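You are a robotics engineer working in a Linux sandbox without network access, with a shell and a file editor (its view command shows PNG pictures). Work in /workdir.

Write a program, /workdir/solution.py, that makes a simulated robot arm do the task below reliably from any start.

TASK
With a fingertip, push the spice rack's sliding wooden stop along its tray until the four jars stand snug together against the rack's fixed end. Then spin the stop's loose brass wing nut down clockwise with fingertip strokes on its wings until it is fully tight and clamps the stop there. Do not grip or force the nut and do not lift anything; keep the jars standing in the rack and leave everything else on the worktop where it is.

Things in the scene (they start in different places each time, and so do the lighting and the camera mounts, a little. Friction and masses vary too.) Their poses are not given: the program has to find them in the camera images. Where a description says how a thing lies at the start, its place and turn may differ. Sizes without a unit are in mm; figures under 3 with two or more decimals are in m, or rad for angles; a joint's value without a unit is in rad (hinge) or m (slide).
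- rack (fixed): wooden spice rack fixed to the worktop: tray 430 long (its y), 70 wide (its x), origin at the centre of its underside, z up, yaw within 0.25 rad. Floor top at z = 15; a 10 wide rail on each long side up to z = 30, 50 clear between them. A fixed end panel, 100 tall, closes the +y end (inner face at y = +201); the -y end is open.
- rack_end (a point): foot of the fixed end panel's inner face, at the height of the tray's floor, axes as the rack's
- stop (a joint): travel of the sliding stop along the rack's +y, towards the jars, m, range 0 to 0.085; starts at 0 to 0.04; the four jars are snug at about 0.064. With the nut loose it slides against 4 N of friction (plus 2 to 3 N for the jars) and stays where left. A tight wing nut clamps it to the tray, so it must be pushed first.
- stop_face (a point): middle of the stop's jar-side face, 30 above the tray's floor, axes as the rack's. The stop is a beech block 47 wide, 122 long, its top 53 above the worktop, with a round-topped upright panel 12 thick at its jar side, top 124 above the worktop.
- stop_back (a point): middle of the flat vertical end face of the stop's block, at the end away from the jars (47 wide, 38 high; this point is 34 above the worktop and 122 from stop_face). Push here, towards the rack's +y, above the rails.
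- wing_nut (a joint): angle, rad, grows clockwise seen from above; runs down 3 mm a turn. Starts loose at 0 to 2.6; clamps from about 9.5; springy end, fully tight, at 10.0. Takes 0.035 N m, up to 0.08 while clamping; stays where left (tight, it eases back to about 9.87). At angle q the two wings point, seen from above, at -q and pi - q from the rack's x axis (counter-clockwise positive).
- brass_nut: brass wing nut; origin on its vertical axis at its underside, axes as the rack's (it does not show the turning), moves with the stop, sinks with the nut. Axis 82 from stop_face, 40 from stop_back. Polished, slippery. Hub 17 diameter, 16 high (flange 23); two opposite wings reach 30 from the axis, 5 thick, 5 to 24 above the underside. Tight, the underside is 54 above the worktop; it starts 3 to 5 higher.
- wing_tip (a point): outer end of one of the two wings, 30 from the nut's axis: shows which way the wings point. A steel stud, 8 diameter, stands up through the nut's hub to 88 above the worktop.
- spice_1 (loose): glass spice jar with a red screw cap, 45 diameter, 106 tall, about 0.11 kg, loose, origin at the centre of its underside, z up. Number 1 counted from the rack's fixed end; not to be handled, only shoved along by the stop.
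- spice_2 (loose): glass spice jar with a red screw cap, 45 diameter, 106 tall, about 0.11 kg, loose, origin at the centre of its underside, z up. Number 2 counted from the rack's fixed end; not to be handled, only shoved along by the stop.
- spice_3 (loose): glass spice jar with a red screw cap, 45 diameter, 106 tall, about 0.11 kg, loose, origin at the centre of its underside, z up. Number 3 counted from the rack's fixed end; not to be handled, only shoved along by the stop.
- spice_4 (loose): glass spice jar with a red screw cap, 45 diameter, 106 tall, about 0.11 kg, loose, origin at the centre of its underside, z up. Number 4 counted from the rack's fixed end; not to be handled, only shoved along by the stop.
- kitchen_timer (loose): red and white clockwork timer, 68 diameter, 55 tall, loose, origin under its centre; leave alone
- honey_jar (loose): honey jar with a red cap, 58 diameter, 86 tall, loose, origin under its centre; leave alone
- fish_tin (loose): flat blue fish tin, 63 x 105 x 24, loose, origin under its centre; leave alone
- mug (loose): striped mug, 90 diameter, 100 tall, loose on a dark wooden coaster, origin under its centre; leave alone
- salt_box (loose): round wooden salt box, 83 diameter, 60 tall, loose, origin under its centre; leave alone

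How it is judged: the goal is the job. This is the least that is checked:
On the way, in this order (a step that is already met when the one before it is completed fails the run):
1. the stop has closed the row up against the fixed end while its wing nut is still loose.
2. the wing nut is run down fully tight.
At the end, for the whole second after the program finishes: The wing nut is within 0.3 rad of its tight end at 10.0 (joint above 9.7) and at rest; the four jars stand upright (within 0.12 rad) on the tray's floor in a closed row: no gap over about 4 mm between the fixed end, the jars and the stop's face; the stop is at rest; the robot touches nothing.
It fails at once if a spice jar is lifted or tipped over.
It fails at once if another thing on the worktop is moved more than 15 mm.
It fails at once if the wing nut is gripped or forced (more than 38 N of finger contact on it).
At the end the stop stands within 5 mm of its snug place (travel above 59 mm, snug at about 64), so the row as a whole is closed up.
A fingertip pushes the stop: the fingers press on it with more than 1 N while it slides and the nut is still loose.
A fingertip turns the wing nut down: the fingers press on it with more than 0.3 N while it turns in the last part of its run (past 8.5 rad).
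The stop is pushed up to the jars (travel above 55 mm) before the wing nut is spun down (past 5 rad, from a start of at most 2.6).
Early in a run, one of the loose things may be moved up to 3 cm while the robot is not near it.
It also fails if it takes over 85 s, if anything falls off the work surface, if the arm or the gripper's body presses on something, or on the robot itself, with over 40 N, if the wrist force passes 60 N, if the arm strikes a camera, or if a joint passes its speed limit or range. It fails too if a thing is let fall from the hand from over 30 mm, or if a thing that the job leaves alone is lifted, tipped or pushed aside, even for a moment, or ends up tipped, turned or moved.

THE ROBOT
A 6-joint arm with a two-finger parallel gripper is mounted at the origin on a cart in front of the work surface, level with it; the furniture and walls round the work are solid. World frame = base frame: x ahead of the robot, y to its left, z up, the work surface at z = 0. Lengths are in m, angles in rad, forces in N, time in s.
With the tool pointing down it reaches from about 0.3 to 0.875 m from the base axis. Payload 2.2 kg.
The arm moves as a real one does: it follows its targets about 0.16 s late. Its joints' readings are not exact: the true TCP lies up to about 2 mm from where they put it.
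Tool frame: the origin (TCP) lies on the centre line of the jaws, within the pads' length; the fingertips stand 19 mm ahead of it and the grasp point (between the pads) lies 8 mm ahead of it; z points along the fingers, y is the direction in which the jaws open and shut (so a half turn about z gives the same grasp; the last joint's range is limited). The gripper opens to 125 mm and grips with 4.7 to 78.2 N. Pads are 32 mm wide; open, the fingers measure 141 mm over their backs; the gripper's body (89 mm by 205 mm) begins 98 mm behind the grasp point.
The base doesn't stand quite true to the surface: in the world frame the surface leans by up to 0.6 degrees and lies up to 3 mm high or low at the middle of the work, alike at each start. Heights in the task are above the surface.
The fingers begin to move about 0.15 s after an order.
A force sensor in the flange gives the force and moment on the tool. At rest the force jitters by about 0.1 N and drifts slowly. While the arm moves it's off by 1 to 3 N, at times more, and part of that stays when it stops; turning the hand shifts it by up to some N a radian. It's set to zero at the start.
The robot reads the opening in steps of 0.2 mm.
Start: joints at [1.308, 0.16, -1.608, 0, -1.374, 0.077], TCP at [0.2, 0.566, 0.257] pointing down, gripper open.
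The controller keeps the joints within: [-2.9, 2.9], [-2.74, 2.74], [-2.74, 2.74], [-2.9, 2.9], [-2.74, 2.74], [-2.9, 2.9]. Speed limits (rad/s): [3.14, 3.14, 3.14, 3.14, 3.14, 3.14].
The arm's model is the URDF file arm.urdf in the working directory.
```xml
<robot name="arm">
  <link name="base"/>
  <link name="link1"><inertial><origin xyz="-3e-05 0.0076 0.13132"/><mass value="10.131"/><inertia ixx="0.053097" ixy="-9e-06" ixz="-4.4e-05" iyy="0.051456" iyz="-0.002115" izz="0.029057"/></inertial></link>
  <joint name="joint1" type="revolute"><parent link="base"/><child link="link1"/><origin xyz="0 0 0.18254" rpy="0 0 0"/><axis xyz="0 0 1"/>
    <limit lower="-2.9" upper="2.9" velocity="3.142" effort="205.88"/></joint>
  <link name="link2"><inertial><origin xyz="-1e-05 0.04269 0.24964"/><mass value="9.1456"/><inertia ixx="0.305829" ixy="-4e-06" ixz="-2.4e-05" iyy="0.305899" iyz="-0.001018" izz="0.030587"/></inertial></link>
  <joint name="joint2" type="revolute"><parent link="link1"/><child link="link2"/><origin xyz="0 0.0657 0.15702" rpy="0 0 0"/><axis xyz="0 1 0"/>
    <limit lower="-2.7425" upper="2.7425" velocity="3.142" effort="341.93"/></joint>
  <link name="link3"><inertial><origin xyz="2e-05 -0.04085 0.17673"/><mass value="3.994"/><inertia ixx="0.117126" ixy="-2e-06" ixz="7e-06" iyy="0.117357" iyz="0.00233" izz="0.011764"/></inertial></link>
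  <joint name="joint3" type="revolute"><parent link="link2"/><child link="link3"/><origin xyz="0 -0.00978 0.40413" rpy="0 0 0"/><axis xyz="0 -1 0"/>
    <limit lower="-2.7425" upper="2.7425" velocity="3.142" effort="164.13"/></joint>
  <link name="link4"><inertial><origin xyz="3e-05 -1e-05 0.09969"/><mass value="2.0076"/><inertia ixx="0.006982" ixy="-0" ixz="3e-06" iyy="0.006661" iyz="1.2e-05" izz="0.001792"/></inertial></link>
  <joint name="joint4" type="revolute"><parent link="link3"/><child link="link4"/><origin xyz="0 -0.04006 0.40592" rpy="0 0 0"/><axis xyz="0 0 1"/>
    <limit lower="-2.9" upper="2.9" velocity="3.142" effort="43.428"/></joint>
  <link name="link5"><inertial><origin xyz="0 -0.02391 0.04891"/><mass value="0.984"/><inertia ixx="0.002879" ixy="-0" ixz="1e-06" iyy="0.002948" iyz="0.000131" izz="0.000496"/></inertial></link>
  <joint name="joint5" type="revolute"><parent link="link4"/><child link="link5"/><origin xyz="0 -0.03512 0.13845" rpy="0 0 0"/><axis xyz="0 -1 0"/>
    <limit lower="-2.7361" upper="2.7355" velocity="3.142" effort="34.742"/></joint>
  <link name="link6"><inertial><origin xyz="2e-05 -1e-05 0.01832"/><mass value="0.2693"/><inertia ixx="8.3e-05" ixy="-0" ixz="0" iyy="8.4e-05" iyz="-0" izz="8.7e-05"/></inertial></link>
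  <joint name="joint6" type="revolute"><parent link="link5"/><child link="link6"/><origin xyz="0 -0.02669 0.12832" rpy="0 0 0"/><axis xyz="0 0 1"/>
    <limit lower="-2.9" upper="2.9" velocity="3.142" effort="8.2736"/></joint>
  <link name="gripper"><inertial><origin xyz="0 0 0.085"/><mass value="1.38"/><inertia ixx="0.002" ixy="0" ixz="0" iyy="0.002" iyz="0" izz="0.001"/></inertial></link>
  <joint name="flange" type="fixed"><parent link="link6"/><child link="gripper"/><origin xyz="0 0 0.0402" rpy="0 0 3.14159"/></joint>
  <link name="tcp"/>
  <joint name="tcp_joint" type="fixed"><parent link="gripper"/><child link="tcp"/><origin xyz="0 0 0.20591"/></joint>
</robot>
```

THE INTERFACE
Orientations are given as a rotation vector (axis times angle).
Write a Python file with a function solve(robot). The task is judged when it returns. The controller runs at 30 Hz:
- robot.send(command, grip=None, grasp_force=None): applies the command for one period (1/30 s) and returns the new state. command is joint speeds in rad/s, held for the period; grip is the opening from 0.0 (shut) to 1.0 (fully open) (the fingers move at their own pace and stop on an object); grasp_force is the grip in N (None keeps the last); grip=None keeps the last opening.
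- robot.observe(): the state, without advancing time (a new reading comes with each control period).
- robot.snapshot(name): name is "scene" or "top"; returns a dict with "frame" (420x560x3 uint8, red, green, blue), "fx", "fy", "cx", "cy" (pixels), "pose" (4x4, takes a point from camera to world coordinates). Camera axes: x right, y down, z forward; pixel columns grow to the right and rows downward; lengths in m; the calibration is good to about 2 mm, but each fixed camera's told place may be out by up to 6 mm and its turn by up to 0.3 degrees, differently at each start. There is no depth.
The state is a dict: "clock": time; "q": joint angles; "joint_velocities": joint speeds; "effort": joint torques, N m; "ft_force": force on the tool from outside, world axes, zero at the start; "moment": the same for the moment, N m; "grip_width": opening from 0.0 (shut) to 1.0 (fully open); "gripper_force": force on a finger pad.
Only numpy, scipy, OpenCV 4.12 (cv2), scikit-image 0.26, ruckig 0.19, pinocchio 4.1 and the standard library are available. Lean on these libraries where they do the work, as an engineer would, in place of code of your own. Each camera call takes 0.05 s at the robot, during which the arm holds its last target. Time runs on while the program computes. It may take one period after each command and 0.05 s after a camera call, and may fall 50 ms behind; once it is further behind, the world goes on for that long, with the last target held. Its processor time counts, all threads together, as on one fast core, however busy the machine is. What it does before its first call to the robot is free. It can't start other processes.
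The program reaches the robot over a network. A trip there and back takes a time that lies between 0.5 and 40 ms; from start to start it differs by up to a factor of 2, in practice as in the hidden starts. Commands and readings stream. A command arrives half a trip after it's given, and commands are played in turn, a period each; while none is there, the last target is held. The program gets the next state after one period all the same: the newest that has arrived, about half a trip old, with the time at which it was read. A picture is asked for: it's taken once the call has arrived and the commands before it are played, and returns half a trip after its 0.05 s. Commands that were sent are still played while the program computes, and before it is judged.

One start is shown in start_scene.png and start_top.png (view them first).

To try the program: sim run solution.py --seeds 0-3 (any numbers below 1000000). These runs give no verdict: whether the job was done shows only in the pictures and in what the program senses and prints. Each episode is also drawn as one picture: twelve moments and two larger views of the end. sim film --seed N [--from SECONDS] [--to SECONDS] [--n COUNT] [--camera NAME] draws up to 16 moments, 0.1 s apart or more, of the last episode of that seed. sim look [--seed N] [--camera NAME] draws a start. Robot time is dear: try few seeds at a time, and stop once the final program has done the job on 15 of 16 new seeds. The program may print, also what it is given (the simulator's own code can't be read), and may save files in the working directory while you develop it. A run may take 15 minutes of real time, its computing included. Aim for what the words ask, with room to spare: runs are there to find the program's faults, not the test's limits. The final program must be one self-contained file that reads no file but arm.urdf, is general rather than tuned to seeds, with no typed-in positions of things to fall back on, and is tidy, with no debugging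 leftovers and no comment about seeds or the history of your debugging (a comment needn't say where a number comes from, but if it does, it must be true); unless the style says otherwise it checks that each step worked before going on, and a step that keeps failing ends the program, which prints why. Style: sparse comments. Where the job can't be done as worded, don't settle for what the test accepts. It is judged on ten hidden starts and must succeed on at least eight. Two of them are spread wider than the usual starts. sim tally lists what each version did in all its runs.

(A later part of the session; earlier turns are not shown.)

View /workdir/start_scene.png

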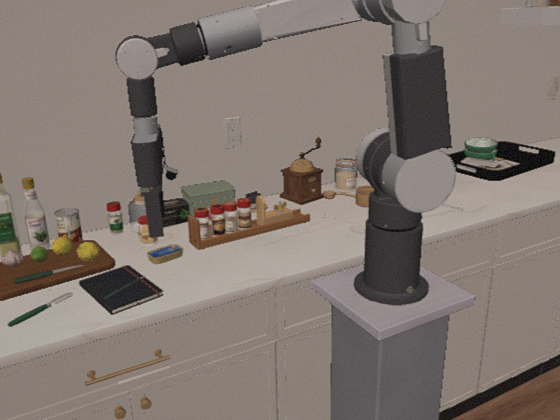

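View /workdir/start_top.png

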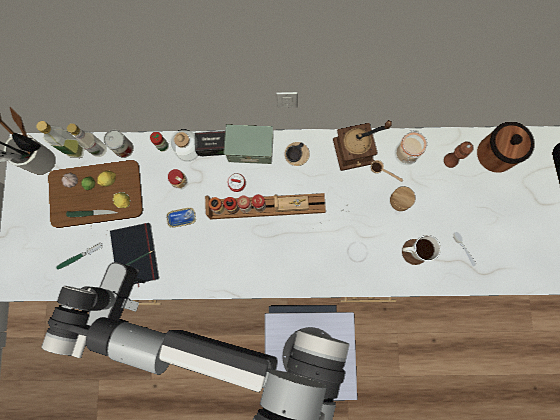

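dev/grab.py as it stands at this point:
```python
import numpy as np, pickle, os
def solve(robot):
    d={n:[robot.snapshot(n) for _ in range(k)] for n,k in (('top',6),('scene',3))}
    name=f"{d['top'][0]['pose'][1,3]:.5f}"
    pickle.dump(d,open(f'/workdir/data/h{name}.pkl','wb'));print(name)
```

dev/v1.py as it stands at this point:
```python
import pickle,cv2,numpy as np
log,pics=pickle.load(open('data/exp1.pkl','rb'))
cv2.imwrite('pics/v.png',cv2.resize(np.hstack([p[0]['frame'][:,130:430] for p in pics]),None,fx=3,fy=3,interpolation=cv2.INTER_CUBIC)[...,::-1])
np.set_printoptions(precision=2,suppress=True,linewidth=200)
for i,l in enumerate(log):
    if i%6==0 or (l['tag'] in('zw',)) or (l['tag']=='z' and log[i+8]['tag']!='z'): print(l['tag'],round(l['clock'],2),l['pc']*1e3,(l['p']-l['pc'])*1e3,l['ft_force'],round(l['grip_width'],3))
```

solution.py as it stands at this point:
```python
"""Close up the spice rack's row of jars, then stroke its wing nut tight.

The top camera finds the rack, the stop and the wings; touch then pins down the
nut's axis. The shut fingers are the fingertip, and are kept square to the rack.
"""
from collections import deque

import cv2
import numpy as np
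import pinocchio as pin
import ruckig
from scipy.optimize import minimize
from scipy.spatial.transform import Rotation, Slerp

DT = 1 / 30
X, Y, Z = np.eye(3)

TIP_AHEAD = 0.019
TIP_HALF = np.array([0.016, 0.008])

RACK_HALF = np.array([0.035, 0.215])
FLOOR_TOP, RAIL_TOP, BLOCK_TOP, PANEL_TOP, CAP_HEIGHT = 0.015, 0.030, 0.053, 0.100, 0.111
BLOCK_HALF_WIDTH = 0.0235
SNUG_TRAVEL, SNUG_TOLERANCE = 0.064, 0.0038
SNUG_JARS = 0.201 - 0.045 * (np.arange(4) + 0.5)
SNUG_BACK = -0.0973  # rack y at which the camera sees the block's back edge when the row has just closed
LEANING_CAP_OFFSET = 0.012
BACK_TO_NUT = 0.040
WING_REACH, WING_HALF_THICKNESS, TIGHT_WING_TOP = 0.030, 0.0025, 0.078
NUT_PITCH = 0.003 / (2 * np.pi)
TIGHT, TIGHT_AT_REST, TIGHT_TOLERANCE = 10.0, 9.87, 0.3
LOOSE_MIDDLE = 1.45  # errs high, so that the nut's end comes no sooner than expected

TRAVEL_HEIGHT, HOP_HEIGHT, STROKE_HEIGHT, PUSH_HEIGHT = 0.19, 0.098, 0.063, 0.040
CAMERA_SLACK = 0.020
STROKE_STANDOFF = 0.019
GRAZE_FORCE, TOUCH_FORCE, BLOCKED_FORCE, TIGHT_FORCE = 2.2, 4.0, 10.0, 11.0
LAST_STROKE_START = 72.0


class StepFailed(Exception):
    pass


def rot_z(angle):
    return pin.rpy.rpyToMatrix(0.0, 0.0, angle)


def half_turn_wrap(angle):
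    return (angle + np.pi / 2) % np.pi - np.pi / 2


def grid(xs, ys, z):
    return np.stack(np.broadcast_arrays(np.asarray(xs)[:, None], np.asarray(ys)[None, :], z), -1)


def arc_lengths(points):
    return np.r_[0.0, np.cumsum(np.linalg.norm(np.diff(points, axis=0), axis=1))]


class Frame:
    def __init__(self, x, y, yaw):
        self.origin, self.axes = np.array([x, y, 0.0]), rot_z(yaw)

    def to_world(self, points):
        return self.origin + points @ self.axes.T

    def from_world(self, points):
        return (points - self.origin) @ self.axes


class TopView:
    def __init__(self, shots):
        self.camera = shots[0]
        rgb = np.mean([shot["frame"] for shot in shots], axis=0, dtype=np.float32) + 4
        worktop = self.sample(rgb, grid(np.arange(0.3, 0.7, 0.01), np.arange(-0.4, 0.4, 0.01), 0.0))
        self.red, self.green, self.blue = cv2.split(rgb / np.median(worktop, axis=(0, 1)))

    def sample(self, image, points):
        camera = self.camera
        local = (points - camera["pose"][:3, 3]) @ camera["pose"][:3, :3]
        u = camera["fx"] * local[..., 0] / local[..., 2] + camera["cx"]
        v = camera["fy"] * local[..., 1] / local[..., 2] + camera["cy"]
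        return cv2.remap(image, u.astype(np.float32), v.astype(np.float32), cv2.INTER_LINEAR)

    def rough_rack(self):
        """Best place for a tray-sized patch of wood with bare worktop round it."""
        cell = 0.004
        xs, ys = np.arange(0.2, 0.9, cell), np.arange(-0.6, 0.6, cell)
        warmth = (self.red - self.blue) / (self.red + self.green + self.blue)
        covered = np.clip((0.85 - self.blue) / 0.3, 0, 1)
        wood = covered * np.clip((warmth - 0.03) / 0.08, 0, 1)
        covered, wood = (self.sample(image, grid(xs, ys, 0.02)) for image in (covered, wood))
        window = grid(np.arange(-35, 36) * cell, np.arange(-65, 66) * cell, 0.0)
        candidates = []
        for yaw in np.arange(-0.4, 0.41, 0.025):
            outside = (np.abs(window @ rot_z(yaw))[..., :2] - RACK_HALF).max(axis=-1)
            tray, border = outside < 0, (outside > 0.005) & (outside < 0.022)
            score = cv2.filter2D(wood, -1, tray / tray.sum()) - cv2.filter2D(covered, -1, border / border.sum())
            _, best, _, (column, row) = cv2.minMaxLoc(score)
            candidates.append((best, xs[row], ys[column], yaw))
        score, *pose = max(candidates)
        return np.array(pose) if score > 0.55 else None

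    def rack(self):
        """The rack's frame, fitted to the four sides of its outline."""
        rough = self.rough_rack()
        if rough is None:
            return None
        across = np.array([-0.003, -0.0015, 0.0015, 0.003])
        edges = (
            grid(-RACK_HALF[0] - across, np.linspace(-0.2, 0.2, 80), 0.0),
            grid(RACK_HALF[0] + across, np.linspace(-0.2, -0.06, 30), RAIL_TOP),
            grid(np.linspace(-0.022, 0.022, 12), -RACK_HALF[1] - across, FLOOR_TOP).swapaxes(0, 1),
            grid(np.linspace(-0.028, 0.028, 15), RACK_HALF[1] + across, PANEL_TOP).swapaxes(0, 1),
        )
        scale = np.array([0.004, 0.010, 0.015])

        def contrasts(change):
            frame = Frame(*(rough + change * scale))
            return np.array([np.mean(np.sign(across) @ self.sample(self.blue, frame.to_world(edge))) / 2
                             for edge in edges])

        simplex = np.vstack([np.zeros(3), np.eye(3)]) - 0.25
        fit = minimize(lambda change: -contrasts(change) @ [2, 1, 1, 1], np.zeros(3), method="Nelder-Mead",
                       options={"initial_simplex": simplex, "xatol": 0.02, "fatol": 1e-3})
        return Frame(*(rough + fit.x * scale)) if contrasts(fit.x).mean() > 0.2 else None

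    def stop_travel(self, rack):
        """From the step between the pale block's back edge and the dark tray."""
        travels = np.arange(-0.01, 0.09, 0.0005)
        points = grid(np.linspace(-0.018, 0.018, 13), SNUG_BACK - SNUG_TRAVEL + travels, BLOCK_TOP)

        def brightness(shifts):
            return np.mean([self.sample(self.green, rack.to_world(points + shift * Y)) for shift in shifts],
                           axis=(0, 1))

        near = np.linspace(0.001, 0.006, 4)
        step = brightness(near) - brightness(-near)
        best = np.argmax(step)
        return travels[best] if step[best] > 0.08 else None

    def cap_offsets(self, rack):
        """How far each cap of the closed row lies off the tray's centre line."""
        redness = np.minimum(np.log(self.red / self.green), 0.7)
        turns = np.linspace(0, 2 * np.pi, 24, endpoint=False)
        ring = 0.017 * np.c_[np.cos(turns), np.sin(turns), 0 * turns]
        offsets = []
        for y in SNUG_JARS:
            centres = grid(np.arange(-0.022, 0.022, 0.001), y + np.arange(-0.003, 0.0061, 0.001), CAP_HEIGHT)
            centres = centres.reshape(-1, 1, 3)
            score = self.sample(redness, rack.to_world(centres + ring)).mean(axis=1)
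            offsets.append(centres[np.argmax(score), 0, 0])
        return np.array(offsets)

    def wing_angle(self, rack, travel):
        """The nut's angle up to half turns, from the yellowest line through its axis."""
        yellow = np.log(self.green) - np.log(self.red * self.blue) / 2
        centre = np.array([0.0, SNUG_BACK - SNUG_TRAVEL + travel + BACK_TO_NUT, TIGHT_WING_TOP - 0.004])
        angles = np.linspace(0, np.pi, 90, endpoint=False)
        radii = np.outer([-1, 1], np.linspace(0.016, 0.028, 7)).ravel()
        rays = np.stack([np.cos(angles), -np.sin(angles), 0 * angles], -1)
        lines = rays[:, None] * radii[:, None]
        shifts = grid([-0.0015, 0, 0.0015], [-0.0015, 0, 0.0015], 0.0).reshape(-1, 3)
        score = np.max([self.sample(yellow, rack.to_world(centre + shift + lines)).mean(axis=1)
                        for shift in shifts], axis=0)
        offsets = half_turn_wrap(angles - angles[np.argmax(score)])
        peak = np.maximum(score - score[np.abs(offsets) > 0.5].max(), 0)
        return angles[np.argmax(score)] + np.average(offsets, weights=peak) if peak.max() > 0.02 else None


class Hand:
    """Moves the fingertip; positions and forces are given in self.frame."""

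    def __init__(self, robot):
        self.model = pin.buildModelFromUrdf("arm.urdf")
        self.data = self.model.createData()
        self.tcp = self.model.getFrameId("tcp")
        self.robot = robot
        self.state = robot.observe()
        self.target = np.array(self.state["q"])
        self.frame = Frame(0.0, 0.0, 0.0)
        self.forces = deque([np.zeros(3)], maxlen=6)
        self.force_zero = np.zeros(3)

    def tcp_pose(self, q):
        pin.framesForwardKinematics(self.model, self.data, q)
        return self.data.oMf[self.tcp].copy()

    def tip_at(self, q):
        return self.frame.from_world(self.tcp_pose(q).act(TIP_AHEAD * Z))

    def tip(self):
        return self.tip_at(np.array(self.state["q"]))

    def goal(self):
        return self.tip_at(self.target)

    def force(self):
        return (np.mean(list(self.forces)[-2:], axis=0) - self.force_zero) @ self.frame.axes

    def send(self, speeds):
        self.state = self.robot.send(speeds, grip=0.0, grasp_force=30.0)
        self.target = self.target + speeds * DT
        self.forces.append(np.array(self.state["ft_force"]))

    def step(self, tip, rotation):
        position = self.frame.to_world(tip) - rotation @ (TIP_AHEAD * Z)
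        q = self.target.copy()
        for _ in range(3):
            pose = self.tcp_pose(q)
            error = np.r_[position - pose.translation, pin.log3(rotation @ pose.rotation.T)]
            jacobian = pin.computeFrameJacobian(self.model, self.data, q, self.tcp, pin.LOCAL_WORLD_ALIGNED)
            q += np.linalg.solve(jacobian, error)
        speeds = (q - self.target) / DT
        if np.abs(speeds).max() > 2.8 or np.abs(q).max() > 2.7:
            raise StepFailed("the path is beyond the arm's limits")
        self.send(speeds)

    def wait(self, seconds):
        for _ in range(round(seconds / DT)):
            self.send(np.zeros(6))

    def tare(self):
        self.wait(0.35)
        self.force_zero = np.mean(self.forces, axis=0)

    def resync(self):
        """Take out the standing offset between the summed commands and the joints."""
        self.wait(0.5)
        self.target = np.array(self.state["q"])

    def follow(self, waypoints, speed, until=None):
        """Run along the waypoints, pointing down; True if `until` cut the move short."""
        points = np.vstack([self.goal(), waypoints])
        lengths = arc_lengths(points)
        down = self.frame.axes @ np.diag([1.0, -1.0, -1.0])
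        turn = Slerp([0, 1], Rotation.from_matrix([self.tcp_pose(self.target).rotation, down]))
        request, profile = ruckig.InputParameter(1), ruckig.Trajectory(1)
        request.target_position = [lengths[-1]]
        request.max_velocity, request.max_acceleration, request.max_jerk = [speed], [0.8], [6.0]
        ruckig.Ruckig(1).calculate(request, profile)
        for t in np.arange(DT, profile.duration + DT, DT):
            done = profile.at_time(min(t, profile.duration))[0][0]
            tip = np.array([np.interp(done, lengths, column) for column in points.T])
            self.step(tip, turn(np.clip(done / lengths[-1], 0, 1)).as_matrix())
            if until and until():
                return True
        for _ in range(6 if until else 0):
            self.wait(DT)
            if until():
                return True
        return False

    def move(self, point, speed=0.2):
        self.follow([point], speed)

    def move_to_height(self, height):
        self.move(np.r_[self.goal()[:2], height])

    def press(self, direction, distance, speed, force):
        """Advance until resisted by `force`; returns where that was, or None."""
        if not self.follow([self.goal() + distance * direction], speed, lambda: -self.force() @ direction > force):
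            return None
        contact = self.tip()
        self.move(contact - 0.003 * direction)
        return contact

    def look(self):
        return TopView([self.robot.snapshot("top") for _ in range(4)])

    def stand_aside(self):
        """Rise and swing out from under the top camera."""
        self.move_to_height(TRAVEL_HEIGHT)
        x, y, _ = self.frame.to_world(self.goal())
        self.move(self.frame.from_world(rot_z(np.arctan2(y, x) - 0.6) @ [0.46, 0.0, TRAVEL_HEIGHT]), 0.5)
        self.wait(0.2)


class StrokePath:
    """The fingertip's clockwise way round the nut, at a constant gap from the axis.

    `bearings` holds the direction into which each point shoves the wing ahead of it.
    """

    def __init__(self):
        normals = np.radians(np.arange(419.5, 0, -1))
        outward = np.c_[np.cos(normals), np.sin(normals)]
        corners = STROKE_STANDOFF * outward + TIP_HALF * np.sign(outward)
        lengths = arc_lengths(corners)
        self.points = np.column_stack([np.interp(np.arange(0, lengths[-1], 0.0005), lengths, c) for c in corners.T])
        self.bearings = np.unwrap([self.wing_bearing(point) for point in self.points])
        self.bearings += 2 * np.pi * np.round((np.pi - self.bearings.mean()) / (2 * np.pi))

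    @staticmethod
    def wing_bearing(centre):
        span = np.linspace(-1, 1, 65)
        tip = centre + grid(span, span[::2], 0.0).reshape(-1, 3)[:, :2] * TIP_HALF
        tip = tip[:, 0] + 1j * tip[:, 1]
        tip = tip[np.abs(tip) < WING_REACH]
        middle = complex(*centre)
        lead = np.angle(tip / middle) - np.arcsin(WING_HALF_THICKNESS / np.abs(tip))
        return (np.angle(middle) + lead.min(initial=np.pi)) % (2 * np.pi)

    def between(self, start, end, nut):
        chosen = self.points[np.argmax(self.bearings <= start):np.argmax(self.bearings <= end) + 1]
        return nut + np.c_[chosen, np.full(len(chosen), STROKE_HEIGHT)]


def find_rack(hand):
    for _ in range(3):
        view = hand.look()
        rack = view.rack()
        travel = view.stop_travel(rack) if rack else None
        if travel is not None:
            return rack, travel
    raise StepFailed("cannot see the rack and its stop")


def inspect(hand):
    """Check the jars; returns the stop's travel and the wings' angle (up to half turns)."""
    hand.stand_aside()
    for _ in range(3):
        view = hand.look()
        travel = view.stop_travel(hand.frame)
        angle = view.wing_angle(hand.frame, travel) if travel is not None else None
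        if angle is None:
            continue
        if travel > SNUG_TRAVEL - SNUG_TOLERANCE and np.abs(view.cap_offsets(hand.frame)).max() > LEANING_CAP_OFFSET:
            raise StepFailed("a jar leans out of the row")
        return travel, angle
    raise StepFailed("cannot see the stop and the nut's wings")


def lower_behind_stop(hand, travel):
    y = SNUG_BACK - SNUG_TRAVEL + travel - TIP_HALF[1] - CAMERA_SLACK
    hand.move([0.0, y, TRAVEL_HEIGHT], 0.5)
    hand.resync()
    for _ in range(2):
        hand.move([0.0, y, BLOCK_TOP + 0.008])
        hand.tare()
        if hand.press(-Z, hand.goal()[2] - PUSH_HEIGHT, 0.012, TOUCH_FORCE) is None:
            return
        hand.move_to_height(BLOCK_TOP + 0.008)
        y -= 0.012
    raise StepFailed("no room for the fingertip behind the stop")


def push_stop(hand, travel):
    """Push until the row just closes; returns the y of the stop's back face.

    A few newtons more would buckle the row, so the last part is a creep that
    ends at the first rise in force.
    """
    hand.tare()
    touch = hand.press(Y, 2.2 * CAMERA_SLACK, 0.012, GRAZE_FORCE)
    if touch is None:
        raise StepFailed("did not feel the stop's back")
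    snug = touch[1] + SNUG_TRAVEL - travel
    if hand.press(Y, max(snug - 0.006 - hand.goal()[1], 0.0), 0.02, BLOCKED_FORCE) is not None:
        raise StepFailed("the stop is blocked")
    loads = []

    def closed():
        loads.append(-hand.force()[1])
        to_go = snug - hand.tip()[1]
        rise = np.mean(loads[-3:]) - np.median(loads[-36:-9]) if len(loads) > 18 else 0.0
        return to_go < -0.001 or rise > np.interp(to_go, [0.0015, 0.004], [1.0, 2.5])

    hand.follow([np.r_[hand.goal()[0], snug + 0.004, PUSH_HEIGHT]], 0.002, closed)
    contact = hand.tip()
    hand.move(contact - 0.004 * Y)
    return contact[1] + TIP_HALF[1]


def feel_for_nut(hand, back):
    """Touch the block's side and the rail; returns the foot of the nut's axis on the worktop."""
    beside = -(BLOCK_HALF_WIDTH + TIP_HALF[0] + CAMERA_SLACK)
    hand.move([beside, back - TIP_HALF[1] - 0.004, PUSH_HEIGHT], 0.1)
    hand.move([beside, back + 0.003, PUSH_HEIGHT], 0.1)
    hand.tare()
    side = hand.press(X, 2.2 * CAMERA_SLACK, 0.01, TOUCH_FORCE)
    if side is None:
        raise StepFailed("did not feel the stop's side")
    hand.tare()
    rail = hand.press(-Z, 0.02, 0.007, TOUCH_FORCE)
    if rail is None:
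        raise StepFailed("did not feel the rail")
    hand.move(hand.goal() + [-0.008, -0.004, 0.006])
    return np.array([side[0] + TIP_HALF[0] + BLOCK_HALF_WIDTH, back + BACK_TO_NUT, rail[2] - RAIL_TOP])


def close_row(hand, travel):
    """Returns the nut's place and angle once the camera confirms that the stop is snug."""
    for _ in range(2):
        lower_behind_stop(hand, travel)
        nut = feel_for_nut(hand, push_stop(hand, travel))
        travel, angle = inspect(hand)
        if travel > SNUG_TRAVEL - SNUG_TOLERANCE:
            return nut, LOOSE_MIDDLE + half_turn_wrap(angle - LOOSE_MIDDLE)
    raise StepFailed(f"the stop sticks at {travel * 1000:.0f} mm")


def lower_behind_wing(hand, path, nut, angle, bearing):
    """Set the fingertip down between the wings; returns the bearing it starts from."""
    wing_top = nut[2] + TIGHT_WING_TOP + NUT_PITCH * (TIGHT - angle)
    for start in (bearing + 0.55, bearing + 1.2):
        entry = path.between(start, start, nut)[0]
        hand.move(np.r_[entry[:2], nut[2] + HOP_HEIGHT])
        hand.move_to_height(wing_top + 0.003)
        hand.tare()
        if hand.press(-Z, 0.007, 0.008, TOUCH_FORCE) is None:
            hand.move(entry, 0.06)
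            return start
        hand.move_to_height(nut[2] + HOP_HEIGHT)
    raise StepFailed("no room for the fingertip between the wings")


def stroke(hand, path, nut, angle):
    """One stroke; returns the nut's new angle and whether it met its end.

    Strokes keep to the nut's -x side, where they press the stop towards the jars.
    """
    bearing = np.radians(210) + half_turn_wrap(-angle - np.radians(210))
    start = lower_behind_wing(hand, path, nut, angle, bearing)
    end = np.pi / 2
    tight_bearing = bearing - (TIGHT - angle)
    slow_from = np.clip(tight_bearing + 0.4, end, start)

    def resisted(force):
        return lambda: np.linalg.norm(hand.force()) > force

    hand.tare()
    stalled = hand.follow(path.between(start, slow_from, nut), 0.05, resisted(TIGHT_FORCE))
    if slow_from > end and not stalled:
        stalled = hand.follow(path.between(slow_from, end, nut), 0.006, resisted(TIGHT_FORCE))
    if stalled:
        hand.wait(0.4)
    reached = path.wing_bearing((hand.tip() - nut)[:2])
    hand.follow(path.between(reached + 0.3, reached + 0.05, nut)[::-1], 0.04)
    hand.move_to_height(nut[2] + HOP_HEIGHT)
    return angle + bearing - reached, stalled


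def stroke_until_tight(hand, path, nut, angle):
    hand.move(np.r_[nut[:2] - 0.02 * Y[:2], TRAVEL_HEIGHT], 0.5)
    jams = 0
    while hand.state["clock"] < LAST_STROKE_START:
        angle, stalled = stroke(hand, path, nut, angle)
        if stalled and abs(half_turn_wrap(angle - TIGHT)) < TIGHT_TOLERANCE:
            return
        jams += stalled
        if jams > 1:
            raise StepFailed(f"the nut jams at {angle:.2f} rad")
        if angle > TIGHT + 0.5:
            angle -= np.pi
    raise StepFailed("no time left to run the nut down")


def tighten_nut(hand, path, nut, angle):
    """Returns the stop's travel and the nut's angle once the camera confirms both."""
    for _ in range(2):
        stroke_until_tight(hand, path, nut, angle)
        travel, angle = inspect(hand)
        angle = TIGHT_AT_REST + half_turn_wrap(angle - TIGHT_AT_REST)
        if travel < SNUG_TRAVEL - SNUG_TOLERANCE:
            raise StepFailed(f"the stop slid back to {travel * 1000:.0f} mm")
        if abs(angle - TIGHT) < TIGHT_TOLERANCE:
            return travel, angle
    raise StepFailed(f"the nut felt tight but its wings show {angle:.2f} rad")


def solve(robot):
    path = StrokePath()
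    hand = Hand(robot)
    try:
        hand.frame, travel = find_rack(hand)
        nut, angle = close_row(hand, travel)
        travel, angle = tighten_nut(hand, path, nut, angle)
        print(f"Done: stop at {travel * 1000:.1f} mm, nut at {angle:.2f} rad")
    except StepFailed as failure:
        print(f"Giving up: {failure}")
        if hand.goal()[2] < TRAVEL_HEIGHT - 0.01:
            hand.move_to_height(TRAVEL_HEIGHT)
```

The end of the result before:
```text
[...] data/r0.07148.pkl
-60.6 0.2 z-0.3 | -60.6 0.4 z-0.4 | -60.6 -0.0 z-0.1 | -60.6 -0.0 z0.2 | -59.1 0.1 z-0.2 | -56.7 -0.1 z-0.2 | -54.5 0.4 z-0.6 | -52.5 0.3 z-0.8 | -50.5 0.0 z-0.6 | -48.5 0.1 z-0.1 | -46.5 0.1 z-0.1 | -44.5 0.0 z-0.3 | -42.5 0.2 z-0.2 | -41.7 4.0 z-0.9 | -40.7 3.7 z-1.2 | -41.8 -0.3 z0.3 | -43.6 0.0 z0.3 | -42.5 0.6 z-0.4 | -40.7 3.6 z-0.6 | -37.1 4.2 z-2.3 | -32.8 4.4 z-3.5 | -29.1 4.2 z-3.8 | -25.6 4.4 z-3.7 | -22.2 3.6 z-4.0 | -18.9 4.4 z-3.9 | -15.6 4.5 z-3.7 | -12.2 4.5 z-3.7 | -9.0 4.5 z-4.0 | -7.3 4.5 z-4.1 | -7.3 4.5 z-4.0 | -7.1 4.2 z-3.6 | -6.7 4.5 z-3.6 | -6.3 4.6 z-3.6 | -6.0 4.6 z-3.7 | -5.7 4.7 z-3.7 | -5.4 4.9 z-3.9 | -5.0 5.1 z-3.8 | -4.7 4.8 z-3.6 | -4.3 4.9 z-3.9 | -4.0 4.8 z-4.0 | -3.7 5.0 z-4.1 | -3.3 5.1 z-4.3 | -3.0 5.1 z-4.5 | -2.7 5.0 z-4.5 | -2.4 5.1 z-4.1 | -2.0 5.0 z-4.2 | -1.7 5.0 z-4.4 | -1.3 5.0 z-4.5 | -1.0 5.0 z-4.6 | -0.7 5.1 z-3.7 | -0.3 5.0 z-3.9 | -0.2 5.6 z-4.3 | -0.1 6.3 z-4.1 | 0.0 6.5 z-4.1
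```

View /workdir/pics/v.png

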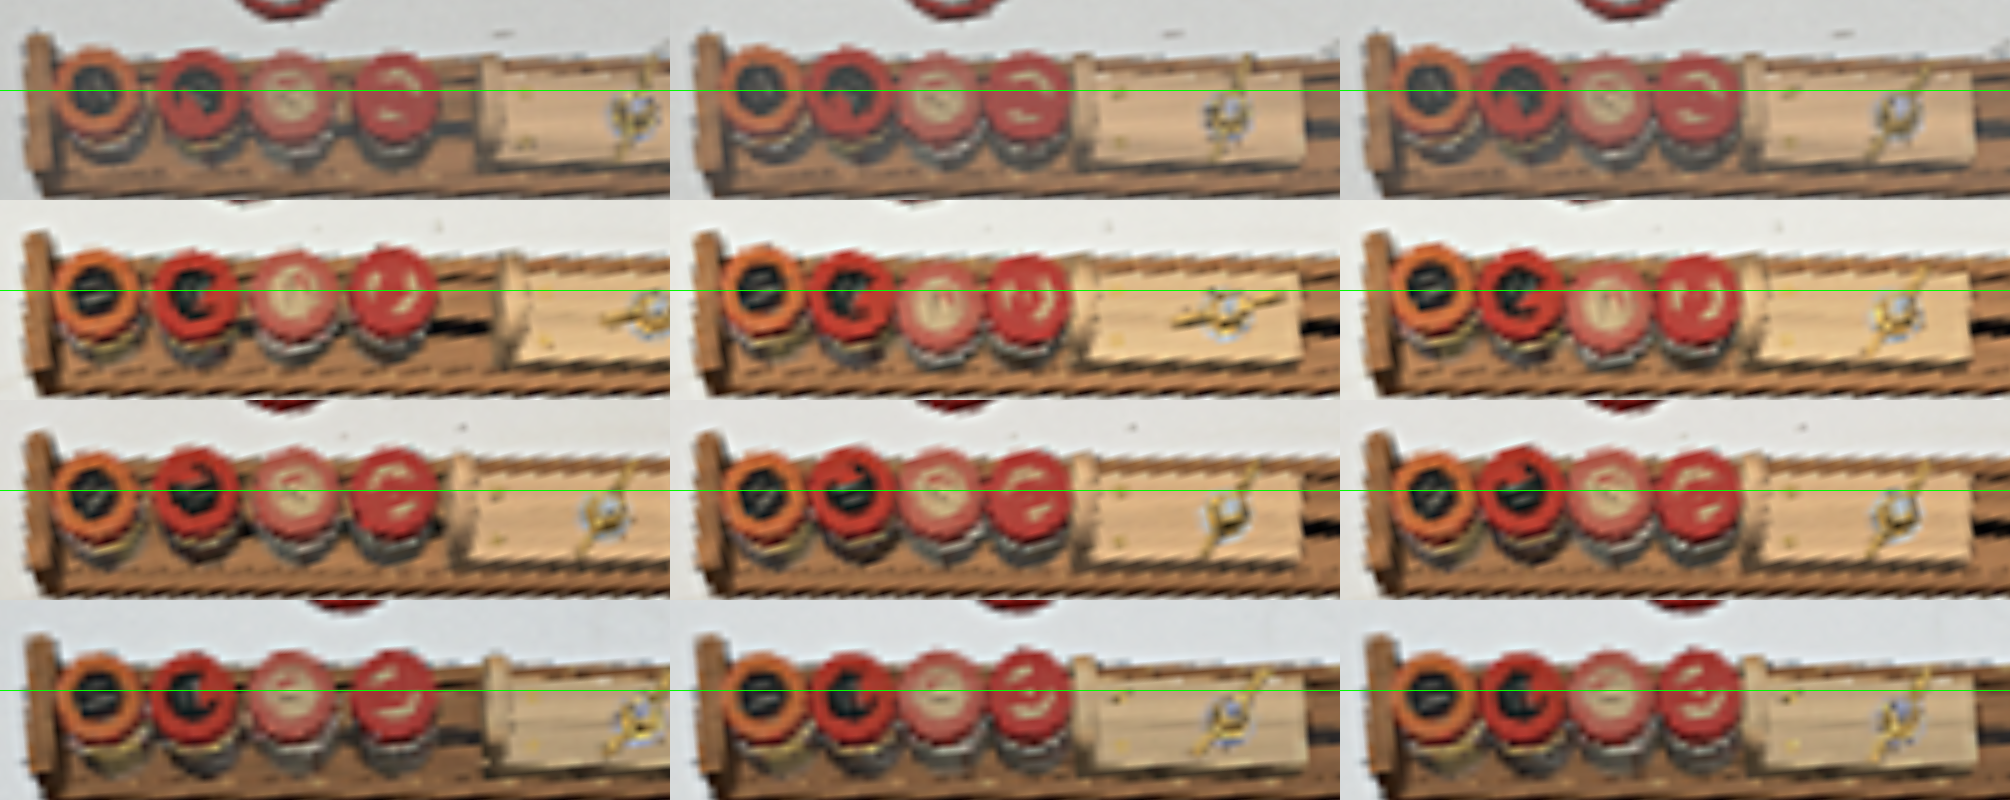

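```bash
cd /workdir; python - <<'E'
s=open('solution.py').read()
def rep(a,b):
    global s
    assert s.count(a)==1,a
    s=s.replace(a,b)
a=s.index("    hand.tare()\n    touch =");b=s.index("    contact = hand.tip()\n    hand.move(contact - 0.004 * Y)")
s=s[:a]+'''    hand.tare()
    first_touch = hand.rise_meter(Y)
    if not hand.follow([hand.goal() + 2.2 * CAMERA_SLACK * Y], 0.012, lambda: first_touch() > GRAZE_FORCE):
        raise StepFailed("did not feel the stop's back")
    snug = hand.tip()[1] + SNUG_TRAVEL - travel
    if hand.press(Y, max(snug - 0.006 - hand.goal()[1], 0.0), 0.02, BLOCKED_FORCE) is not None:
        raise StepFailed("the stop is blocked")
    rise = hand.rise_meter(Y)

    def closed():
        to_go = snug - hand.tip()[1]
        return rise() > np.interp(to_go, [0.0015, 0.004], [1.0, 2.5]) or to_go < -0.0007

    hand.follow([np.r_[hand.goal()[0], snug + 0.004, PUSH_HEIGHT]], 0.002, closed)
'''+s[b:]
rep("""    def send(self""",'''    def rise_meter(self, direction):
        """A function, called once a period, giving the growth in resistance over the last second."""
        loads = []

        def rise():
            loads.append(-self.force() @ direction)
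            return np.mean(loads[-2:]) - np.median(loads[-36:-9] or loads[:9])

        return rise

    def send(self''')
rep("LAST_STROKE_START = 72.0","LAST_STROKE_START = 71.5")
open('solution.py','w').write(s)
E
cat > dev/stress.py <<'E'
import sys;sys.path.insert(0,'.')
import pickle,glob
src=open('solution.py').read()
src=src.replace("        return np.array(pose) if score","        M['rough']=score\n        return np.array(pose) if score").replace("        return Frame(*(rough + fit.x","        M['edge']=contrasts(fit.x).mean()\n        return Frame(*(rough + fit.x").replace("        return travels[best] if","        M['step']=step[best]\n        return travels[best] if").replace("        return angles[np.argmax(score)] +","        M['peak']=peak.max()\n        return angles[np.argmax(score)] +")
M={};exec(src)
np.set_printoptions(precision=2,suppress=True,linewidth=200)
cam=pickle.load(open('data/h0.06520.pkl','rb'))['top'][0]
rng=np.random.default_rng(0);T=[]
for f in sorted(glob.glob('looks/t*.png')):
    im=cv2.imread(f)[...,::-1].astype(float);out=[]
    for g in ([1,1,1],[.5,.5,.55],[1.35,1.25,1.05],[.8,.9,1.1]):
        v=TopView([dict(cam,frame=np.clip(im*g+rng.normal(0,1,im.shape),0,255))]);R=v.rack();tr=v.stop_travel(R);a=v.wing_angle(R,tr)
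        out.append('%.1f %s (%.2f %.2f %.2f %.2f)'%(tr*1e3,a and round(a,2),*M.values()))
        if g[0]==1 and a is not None:
            y=SNUG_BACK-SNUG_TRAVEL+tr+.04
            p=v.sample(im.astype(np.uint8),R.to_world(grid(np.arange(.045,-.045,-.0004),y+np.arange(.045,-.045,-.0004),.074)))
            for s in(-1,1):cv2.circle(p,(int(112+s*88*np.sin(a)),int(112-s*88*np.cos(a))),4,(0,255,0),-1)
            T.append(p)
    print(f[6:10],' | '.join(out))
T+=[T[0]*0]*(-len(T)%8)
cv2.imwrite('pics/v.png',np.vstack([np.hstack(T[i:i+8]) for i in range(0,len(T),8)])[...,::-1])
E
python dev/stress.py
```

View /workdir/pics/v.png

```text
t100 39.5 2.53 (0.69 0.48 0.25 0.07) | 39.5 2.55 (0.68 0.47 0.26 0.07) | 39.5 2.56 (0.81 0.48 0.28 0.06) | 39.5 2.51 (0.70 0.46 0.26 0.07)
t101 21.5 0.96 (0.88 0.51 0.30 0.11) | 21.0 0.97 (0.87 0.50 0.30 0.09) | 21.5 0.97 (0.91 0.51 0.33 0.08) | 21.5 0.96 (0.88 0.49 0.30 0.11)
t102 37.0 0.4 (0.79 0.47 0.26 0.07) | 36.5 0.4 (0.79 0.47 0.26 0.05) | 36.5 None (0.85 0.47 0.29 0.00) | 36.5 0.4 (0.80 0.47 0.27 0.06)
t103 7.5 0.09 (0.87 0.56 0.36 0.09) | 7.5 0.11 (0.86 0.55 0.35 0.09) | 7.5 0.11 (0.90 0.56 0.37 0.08) | 7.5 0.1 (0.87 0.56 0.36 0.09)
t104 6.5 0.71 (0.79 0.31 0.37 0.09) | 6.5 0.73 (0.79 0.31 0.36 0.08) | 1.5 0.7 (0.83 0.31 0.40 0.03) | 2.0 0.72 (0.79 0.31 0.36 0.08)
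t105 29.0 1.6 (0.78 0.53 0.31 0.22) | 29.0 1.59 (0.78 0.52 0.30 0.21) | 29.0 1.59 (0.83 0.53 0.34 0.17) | 29.0 1.6 (0.79 0.51 0.31 0.24)
t106 -1.5 0.66 (0.84 0.56 0.35 0.11) | -2.0 0.67 (0.84 0.55 0.34 0.11) | -1.5 0.66 (0.86 0.56 0.35 0.10) | -1.5 0.66 (0.85 0.57 0.35 0.11)
t107 10.5 2.41 (0.87 0.60 0.30 0.15) | 10.5 2.41 (0.86 0.59 0.30 0.14) | 10.5 2.42 (0.90 0.59 0.33 0.12) | 10.5 2.4 (0.87 0.58 0.30 0.14)
t108 0.5 1.57 (0.83 0.57 0.39 0.10) | 0.5 1.57 (0.82 0.56 0.39 0.09) | 0.5 1.56 (0.85 0.57 0.41 0.07) | 0.5 1.56 (0.83 0.57 0.39 0.10)
t109 18.5 0.28 (0.83 0.54 0.36 0.06) | 18.5 0.25 (0.82 0.53 0.35 0.06) | 18.5 0.26 (0.85 0.54 0.37 0.04) | 18.5 0.27 (0.83 0.54 0.36 0.06)
t110 34.0 2.19 (0.84 0.56 0.36 0.12) | 34.0 2.21 (0.84 0.55 0.35 0.12) | 34.0 2.2 (0.87 0.56 0.36 0.13) | 34.0 2.18 (0.85 0.56 0.35 0.12)
t111 28.0 1.35 (0.83 0.43 0.33 0.09) | 28.0 1.39 (0.82 0.42 0.33 0.07) | 28.0 1.36 (0.83 0.43 0.33 0.09) | 28.0 1.35 (0.84 0.43 0.33 0.09)
t112 32.5 1.26 (0.91 0.58 0.21 0.10) | 32.5 1.27 (0.91 0.57 0.21 0.10) | 32.5 1.26 (0.92 0.58 0.21 0.11) | 32.5 1.27 (0.92 0.58 0.21 0.11)
t113 34.0 0.48 (0.82 0.46 0.22 0.06) | 34.0 0.47 (0.81 0.46 0.21 0.05) | 34.0 0.48 (0.86 0.46 0.22 0.06) | 34.0 0.49 (0.82 0.46 0.22 0.06)
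t114 18.0 2.17 (0.87 0.58 0.33 0.13) | 18.0 2.18 (0.87 0.57 0.33 0.12) | 18.0 2.18 (0.90 0.58 0.36 0.11) | 18.0 2.17 (0.88 0.57 0.33 0.13)
t115 7.0 1.09 (0.83 0.53 0.29 0.08) | 7.0 1.07 (0.83 0.52 0.28 0.08) | 7.0 1.09 (0.85 0.53 0.29 0.07) | 7.0 1.09 (0.84 0.53 0.29 0.08)
t116 28.0 1.73 (0.80 0.44 0.21 0.06) | 28.0 1.76 (0.79 0.43 0.20 0.04) | 27.5 1.72 (0.87 0.44 0.22 0.04) | 27.5 1.73 (0.80 0.43 0.20 0.05)
t117 36.5 0.35 (0.88 0.58 0.29 0.07) | 36.5 0.35 (0.88 0.57 0.28 0.06) | 36.5 0.36 (0.91 0.58 0.30 0.07) | 36.5 0.37 (0.88 0.58 0.29 0.06)
t118 40.0 2.23 (0.86 0.54 0.27 0.10) | 40.0 2.25 (0.86 0.53 0.26 0.10) | 40.0 2.22 (0.90 0.54 0.29 0.11) | 40.0 2.22 (0.87 0.53 0.27 0.11)
t119 20.5 0.21 (0.86 0.57 0.35 0.10) | 20.5 0.21 (0.85 0.56 0.34 0.10) | 20.5 0.21 (0.89 0.57 0.37 0.06) | 20.5 0.22 (0.86 0.56 0.35 0.10)
t120 4.5 0.43 (0.88 0.54 0.29 0.07) | 4.5 0.45 (0.87 0.54 0.28 0.06) | 4.5 0.44 (0.91 0.54 0.31 0.05) | 4.5 0.44 (0.88 0.54 0.28 0.06)
Traceback (most recent call last):
  File "/workdir/dev/stress.py", line 12, in <module>
    v=TopView([dict(cam,frame=np.clip(im*g+rng.normal(0,1,im.shape),0,255))]);R=v.rack();tr=v.stop_travel(R);a=v.wing_angle(R,tr)
                                                                                            ~~~~~~~~~~~~~^^^
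  File "<string>", line 141, in stop_travel
  File "<string>", line 137, in brightness
AttributeError: 'NoneType' object has no attribute 'to_world'
```

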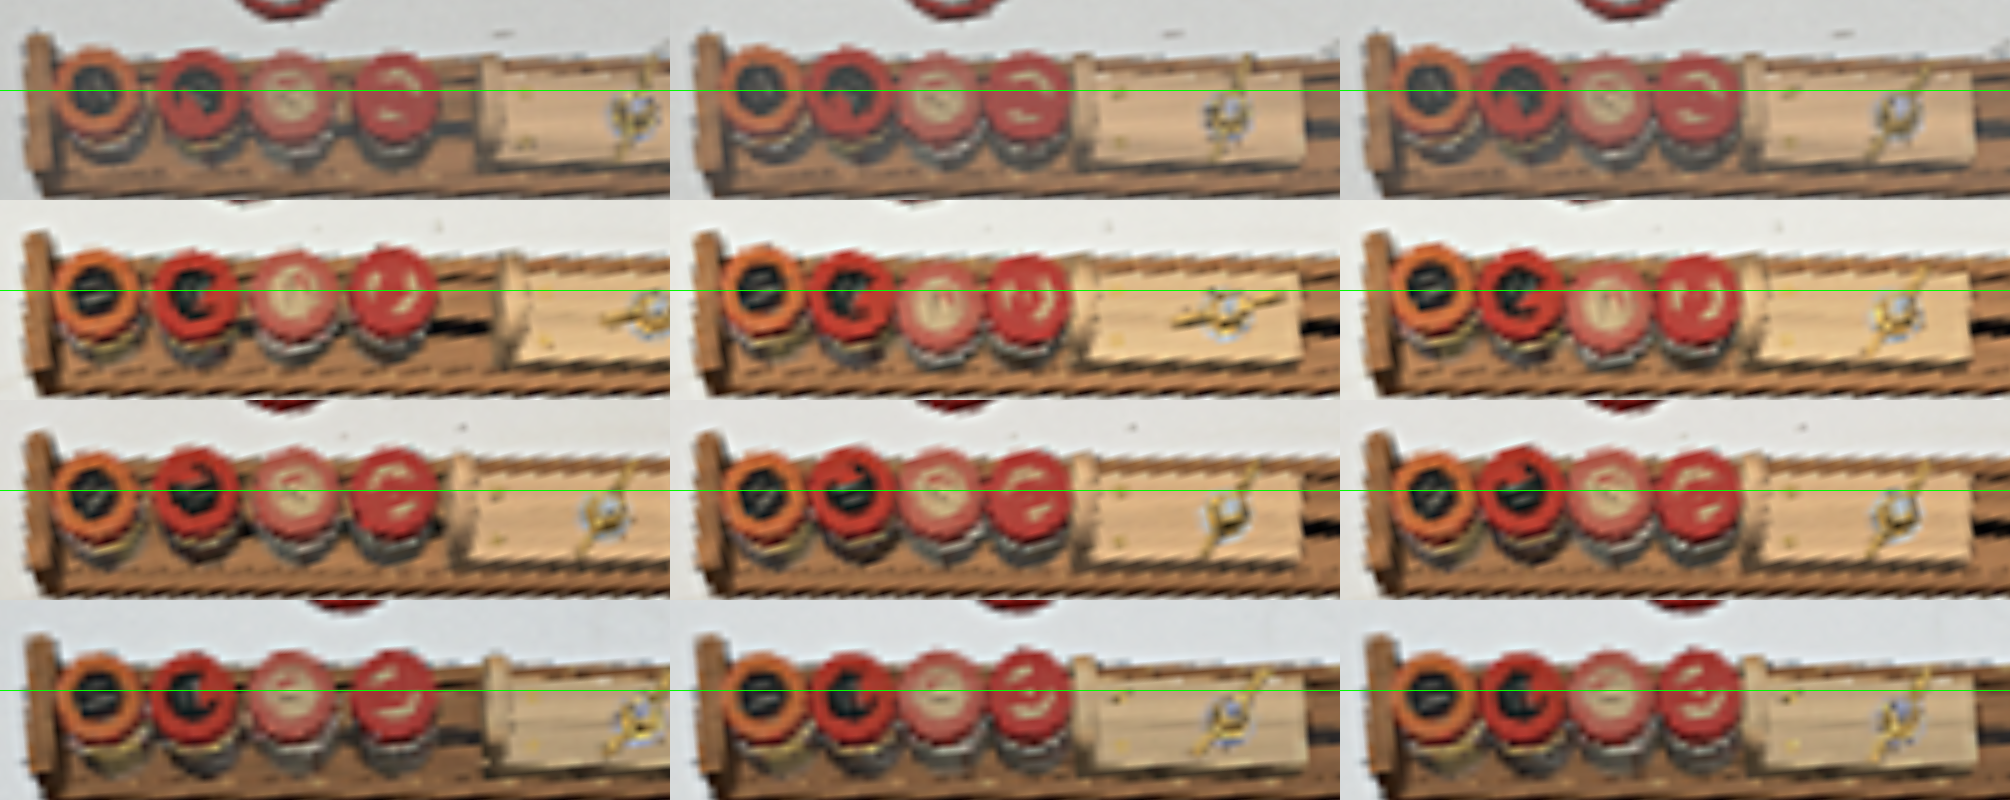

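```bash
cd /workdir; mkdir -p data/h1; mv data/h0*.pkl data/h1/; sim run dev/grab.py --seeds 100,102,104,116,121 | grep -v peaks | tr '\n' ' '; echo; sed -e "s#data/h0.06520#data/h1/h0.06520#; s#glob.glob('looks/t\*.png')#glob.glob('data/h0*.pkl')+glob.glob('data/h-*.pkl')#; s#im=cv2.imread(f)\[...,::-1\].astype(float)#sh=pickle.load(open(f,'rb'))['top'];cam=sh[0];im=np.mean([s['frame'] for s in sh[:4]],0);print(cam['pose'][:3,3],cam['fx'])#" dev/stress.py > dev/stress2.py; python dev/stress2.py
```

View /workdir/pics/v.png

```text
seed 100: ran (1.76 s)   printed:     0.07410 seed 102: ran (1.76 s)   printed:     0.06495 seed 104: ran (1.76 s)   printed:     0.05046 seed 116: ran (1.76 s)   printed:     0.06219 seed 121: ran (1.76 s)   printed:     0.08380 5 run 
[0.16 0.05 1.74] 479.2976824071331
0.05 23.5 0.73 (0.83 0.53 0.37 0.08) | 23.5 0.73 (0.83 0.52 0.36 0.08) | 23.5 0.71 (0.87 0.53 0.40 0.02) | 23.5 0.73 (0.84 0.53 0.37 0.09)
[0.18 0.06 1.75] 479.2976824071331
0.06 31.0 1.74 (0.81 0.46 0.21 0.05) | 31.0 1.73 (0.80 0.46 0.21 0.04) | 31.0 1.71 (0.88 0.46 0.22 0.05) | 31.0 1.72 (0.82 0.46 0.21 0.05)
[0.19 0.06 1.78] 479.2976824071331
0.06 37.0 0.4 (0.79 0.49 0.26 0.07) | 37.0 0.41 (0.78 0.48 0.26 0.05) | 37.0 None (0.85 0.49 0.29 0.00) | 37.0 0.41 (0.79 0.48 0.26 0.06)
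[0.15 0.07 1.77] 479.2976824071331
0.07 40.5 2.54 (0.70 0.47 0.26 0.07) | 40.5 2.52 (0.70 0.46 0.25 0.06) | 40.5 2.53 (0.83 0.47 0.28 0.07) | 40.5 2.53 (0.71 0.45 0.26 0.06)
[0.15 0.08 1.78] 479.2976824071331
0.08 27.5 0.87 (0.78 0.49 0.29 0.06) | 27.5 0.84 (0.77 0.48 0.29 0.05) | 28.0 0.89 (0.83 0.49 0.29 0.05) | 28.0 0.86 (0.78 0.49 0.29 0.06)
```

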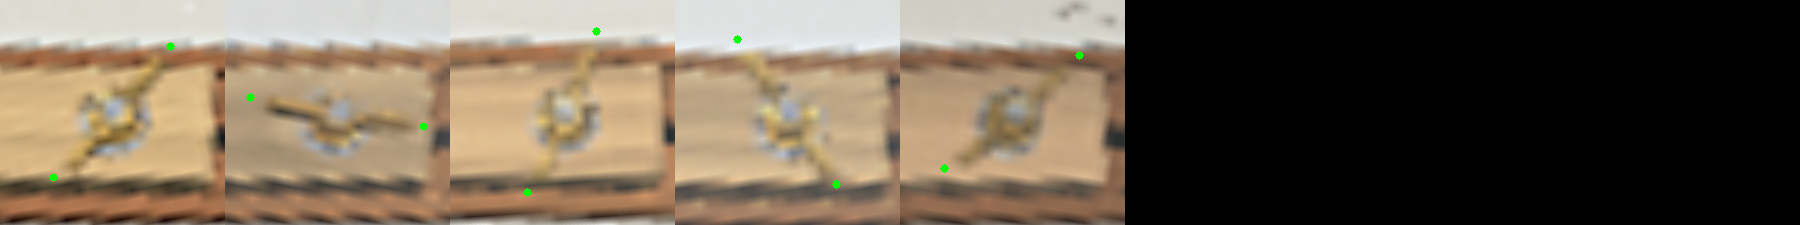

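```bash
cd /workdir; cat > dev/wk.py <<'E'
import sys,pickle,glob
src=open('solution.py').read().replace("        return angles[np.argmax(score)] +","        M['peak']=peak.max();M['snr']=peak.max()/score[np.abs(offsets) > 0.5].std()\n        return angles[np.argmax(score)] +").replace("yellow = np.log(self.green) - np.log(self.red * self.blue) / 2","yellow = (np.log(self.green/self.blue) - K*np.log(self.red/self.green)-DK*np.log(self.green)) / 2")
M={};exec(src);np.set_printoptions(precision=3,suppress=True)
S=[pickle.load(open(f,'rb'))['top'][:4] for f in glob.glob('data/h*.pkl')+glob.glob('data/h1/*.pkl')]
S=[(s,s) for s in S];fin=[]
for f in glob.glob('data/r*.pkl')+glob.glob('data/old/*.pkl'):
    sh=pickle.load(open(f,'rb'))[1];S.append((sh[0],sh[1]));fin.append(len(S));S.append((sh[0],sh[2]))
C=[]
for a,b in S:
    R=TopView(a).rack();V=[TopView([dict(s,frame=np.clip(s['frame']*np.array(g),0,255)) for s in b]) for g in([1,1,1],[1.35,1.25,1.05])]
    C.append((R,V[0].stop_travel(R),V))
ref=None
for K,DK in((1,0),(.5,0),(0,0),(1,.3),(.7,.2),(1.5,.5)):
  for j in (0,1):
    r=np.array([(V[j].wing_angle(R,t) or np.nan,M['peak'],M['snr']) for R,t,V in C])
    if ref is None:ref=r[:,0]
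    print(K,DK,j,'peak',np.sort(r[:,1])[:3],'snr',np.sort(r[:,2])[:3],'dev %.2f'%np.abs(half_turn_wrap(r[:,0]-ref)).max(),'fin %.3f %.3f'%(r[fin,0].mean(),r[fin,0].std()))
E
python dev/wk.py
```

```text
1 0 0 peak [0.021 0.023 0.051] snr [1.311 1.413 3.724] dev 0.00 fin 0.592 0.013
1 0 1 peak [0.005 0.012 0.016] snr [0.173 0.535 0.585] dev nan fin nan nan
0.5 0 0 peak [0.05  0.054 0.061] snr [3.62  3.747 5.98 ] dev 0.02 fin 0.591 0.011
0.5 0 1 peak [0.009 0.011 0.037] snr [0.359 0.397 2.565] dev nan fin nan nan
0 0 0 peak [0.057 0.06  0.061] snr [5.615 5.715 9.464] dev 0.04 fin 0.588 0.013
0 0 1 peak [0.057 0.06  0.061] snr [3.937 4.017 8.756] dev 0.04 fin 0.592 0.012
1 0.3 0 peak [0.06  0.07  0.072] snr [5.069 6.661 7.429] dev 0.07 fin 0.579 0.018
1 0.3 1 peak [0.002 0.012 0.037] snr [0.098 0.524 3.286] dev nan fin nan nan
0.7 0.2 0 peak [0.067 0.07  0.071] snr [7.615 7.754 8.916] dev 0.06 fin 0.584 0.015
0.7 0.2 1 peak [0.022 0.031 0.046] snr [1.081 1.428 5.311] dev 0.04 fin 0.595 0.013
1.5 0.5 0 peak [0.041 0.069 0.07 ] snr [2.359 4.23  4.283] dev 0.09 fin 0.565 0.023
1.5 0.5 1 peak [0.011 0.015 0.019] snr [0.542 1.002 1.191] dev nan fin nan nan
```

```bash
cd /workdir; python - <<'E'
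s=open('solution.py').read()
def rep(a,b):
    global s
    assert s.count(a)==1,a
    s=s.replace(a,b)
rep("yellow = np.log(self.green) - np.log(self.red * self.blue) / 2","yellow = np.log(self.green / self.blue)")
rep("peak.max() > 0.02","peak.max() > 0.03")
rep("if score > 0.55","if score > 0.45")
open('solution.py','w').write(s)
E
cat > dev/fault.py <<'E'

_F={}
_fr=find_rack
def find_rack(h):
    R,t=_fr(h);_F['m']=0 if R.origin[1]>.15 else 1 if R.origin[1]<-.05 else 2;print('fault',_F['m'])
    return R,t
_ps=push_stop
def push_stop(h,t):
    if _F['m']==0 and not _F.get('done'):_F['done']=1;t+=.007
    return _ps(h,t)
_cr=close_row
def close_row(h,t):
    n,a=_cr(h,t);return n,a+(1.0 if _F['m']==1 else 0)
_st=stroke
def stroke(h,p,n,a):
    if _F['m']==2 and a>7 and not _F.get('done'):_F['done']=1;return 10.0,True
    return _st(h,p,n,a)
E
cat solution.py dev/tail.py dev/fault.py > dev/faulty.py; sim run dev/faulty.py --seeds 12,2,4
```

```text
seed 12: ran (72.0 s, 0.08 s of it while the program computed)
  peaks (forces smoothed over 0.04 s; joint_speed as a share of its limit): {'wrist_N': 12.42, 'joint_speed': 0.38}
  printed:
      0.0 find_rack (array([0.4652, 0.1687, 0.    ]), np.float64(0.02750000000000003))
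    fault 0
      13.5 push_stop -0.11013428210425091
      20.6 feel_for_nut [ 0.0002 -0.0701 -0.0008]
      23.2 inspect (np.float64(0.05800000000000006), np.float64(2.4808254989717784))
      33.0 push_stop -0.10380126872317799
      40.1 feel_for_nut [ 0.0002 -0.0638 -0.0008]
         caps [ 2.  1. -3. -2.]
      42.8 inspect (np.float64(0.06400000000000007), np.float64(2.478768624440028))
      51.4 stroke (np.float64(4.686024650836792), False)
      58.8 stroke (np.float64(7.829049301446382), False)
      68.1 stroke (np.float64(10.055510944648375), True)
         caps [ 2.  2. -3. -2.]
      70.5 inspect (np.float64(0.06400000000000007), np.float64(0.5780882490853673))
    Done: stop at 64.0 mm, nut at 10.00 rad
    /workdir/data/r0.06289.pkl
seed 2: ran (56.97 s, 0.15 s of it while the program computed)
  peaks (forces smoothed over 0.04 s; joint_speed as a share of its limit): {'wrist_N': 12.73, 'joint_speed': 0.46}
  printed:
      0.0 find_rack (array([ 0.4546, -0.0696,  0.    ]), np.float64(0.014500000000000022))
    fault 1
      15.3 push_stop -0.10179401670285432
      21.8 feel_for_nut [-0.0058 -0.0618 -0.0009]
         caps [ 3. -2. -6. -2.]
      24.5 inspect (np.float64(0.06500000000000007), np.float64(1.3680553410360605))
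      36.3 stroke (np.float64(4.699258693755965), False)
      43.7 stroke (np.float64(7.840895706778162), False)
      53.1 stroke (np.float64(10.072525261363408), True)
         caps [ 2. -1. -6. -2.]
      55.5 inspect (np.float64(0.06500000000000007), np.float64(0.5857365424332436))
    Done: stop at 65.0 mm, nut at 10.01 rad
    /workdir/data/r0.06520.pkl
seed 4: ran (70.37 s, 0.12 s of it while the program computed)
  peaks (forces smoothed over 0.04 s; joint_speed as a share of its limit): {'wrist_N': 12.81, 'joint_speed': 0.42}
  printed:
      0.0 find_rack (array([ 0.49  , -0.0015,  0.    ]), np.float64(0.029000000000000033))
    fault 2
      14.4 push_stop -0.10163029716363084
      22.1 feel_for_nut [ 0.0066 -0.0616 -0.0006]
         caps [ 1. -1.  2.  4.]
      24.8 inspect (np.float64(0.06450000000000007), np.float64(2.478930442154527))
      33.4 stroke (np.float64(4.702184814866741), False)
      40.9 stroke (np.float64(7.852328441924863), False)
         caps [ 1. -1.  2.  4.]
      43.3 inspect (np.float64(0.06450000000000007), np.float64(1.5612985884511872))
      66.5 stroke (np.float64(13.206189997117626), True)
         caps [ 1. -1.  2.  5.]
      68.9 inspect (np.float64(0.06450000000000007), np.float64(0.5831672502531972))
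    Done: stop at 64.5 mm, nut at 10.01 rad
    /workdir/data/r0.07191.pkl
seed 2 drawn, picture: /workdir/pics/film_32_2.png
seed 4 drawn, picture: /workdir/pics/film_32_4.png
seed 12 drawn, picture: /workdir/pics/film_32_12.png
3 run
```

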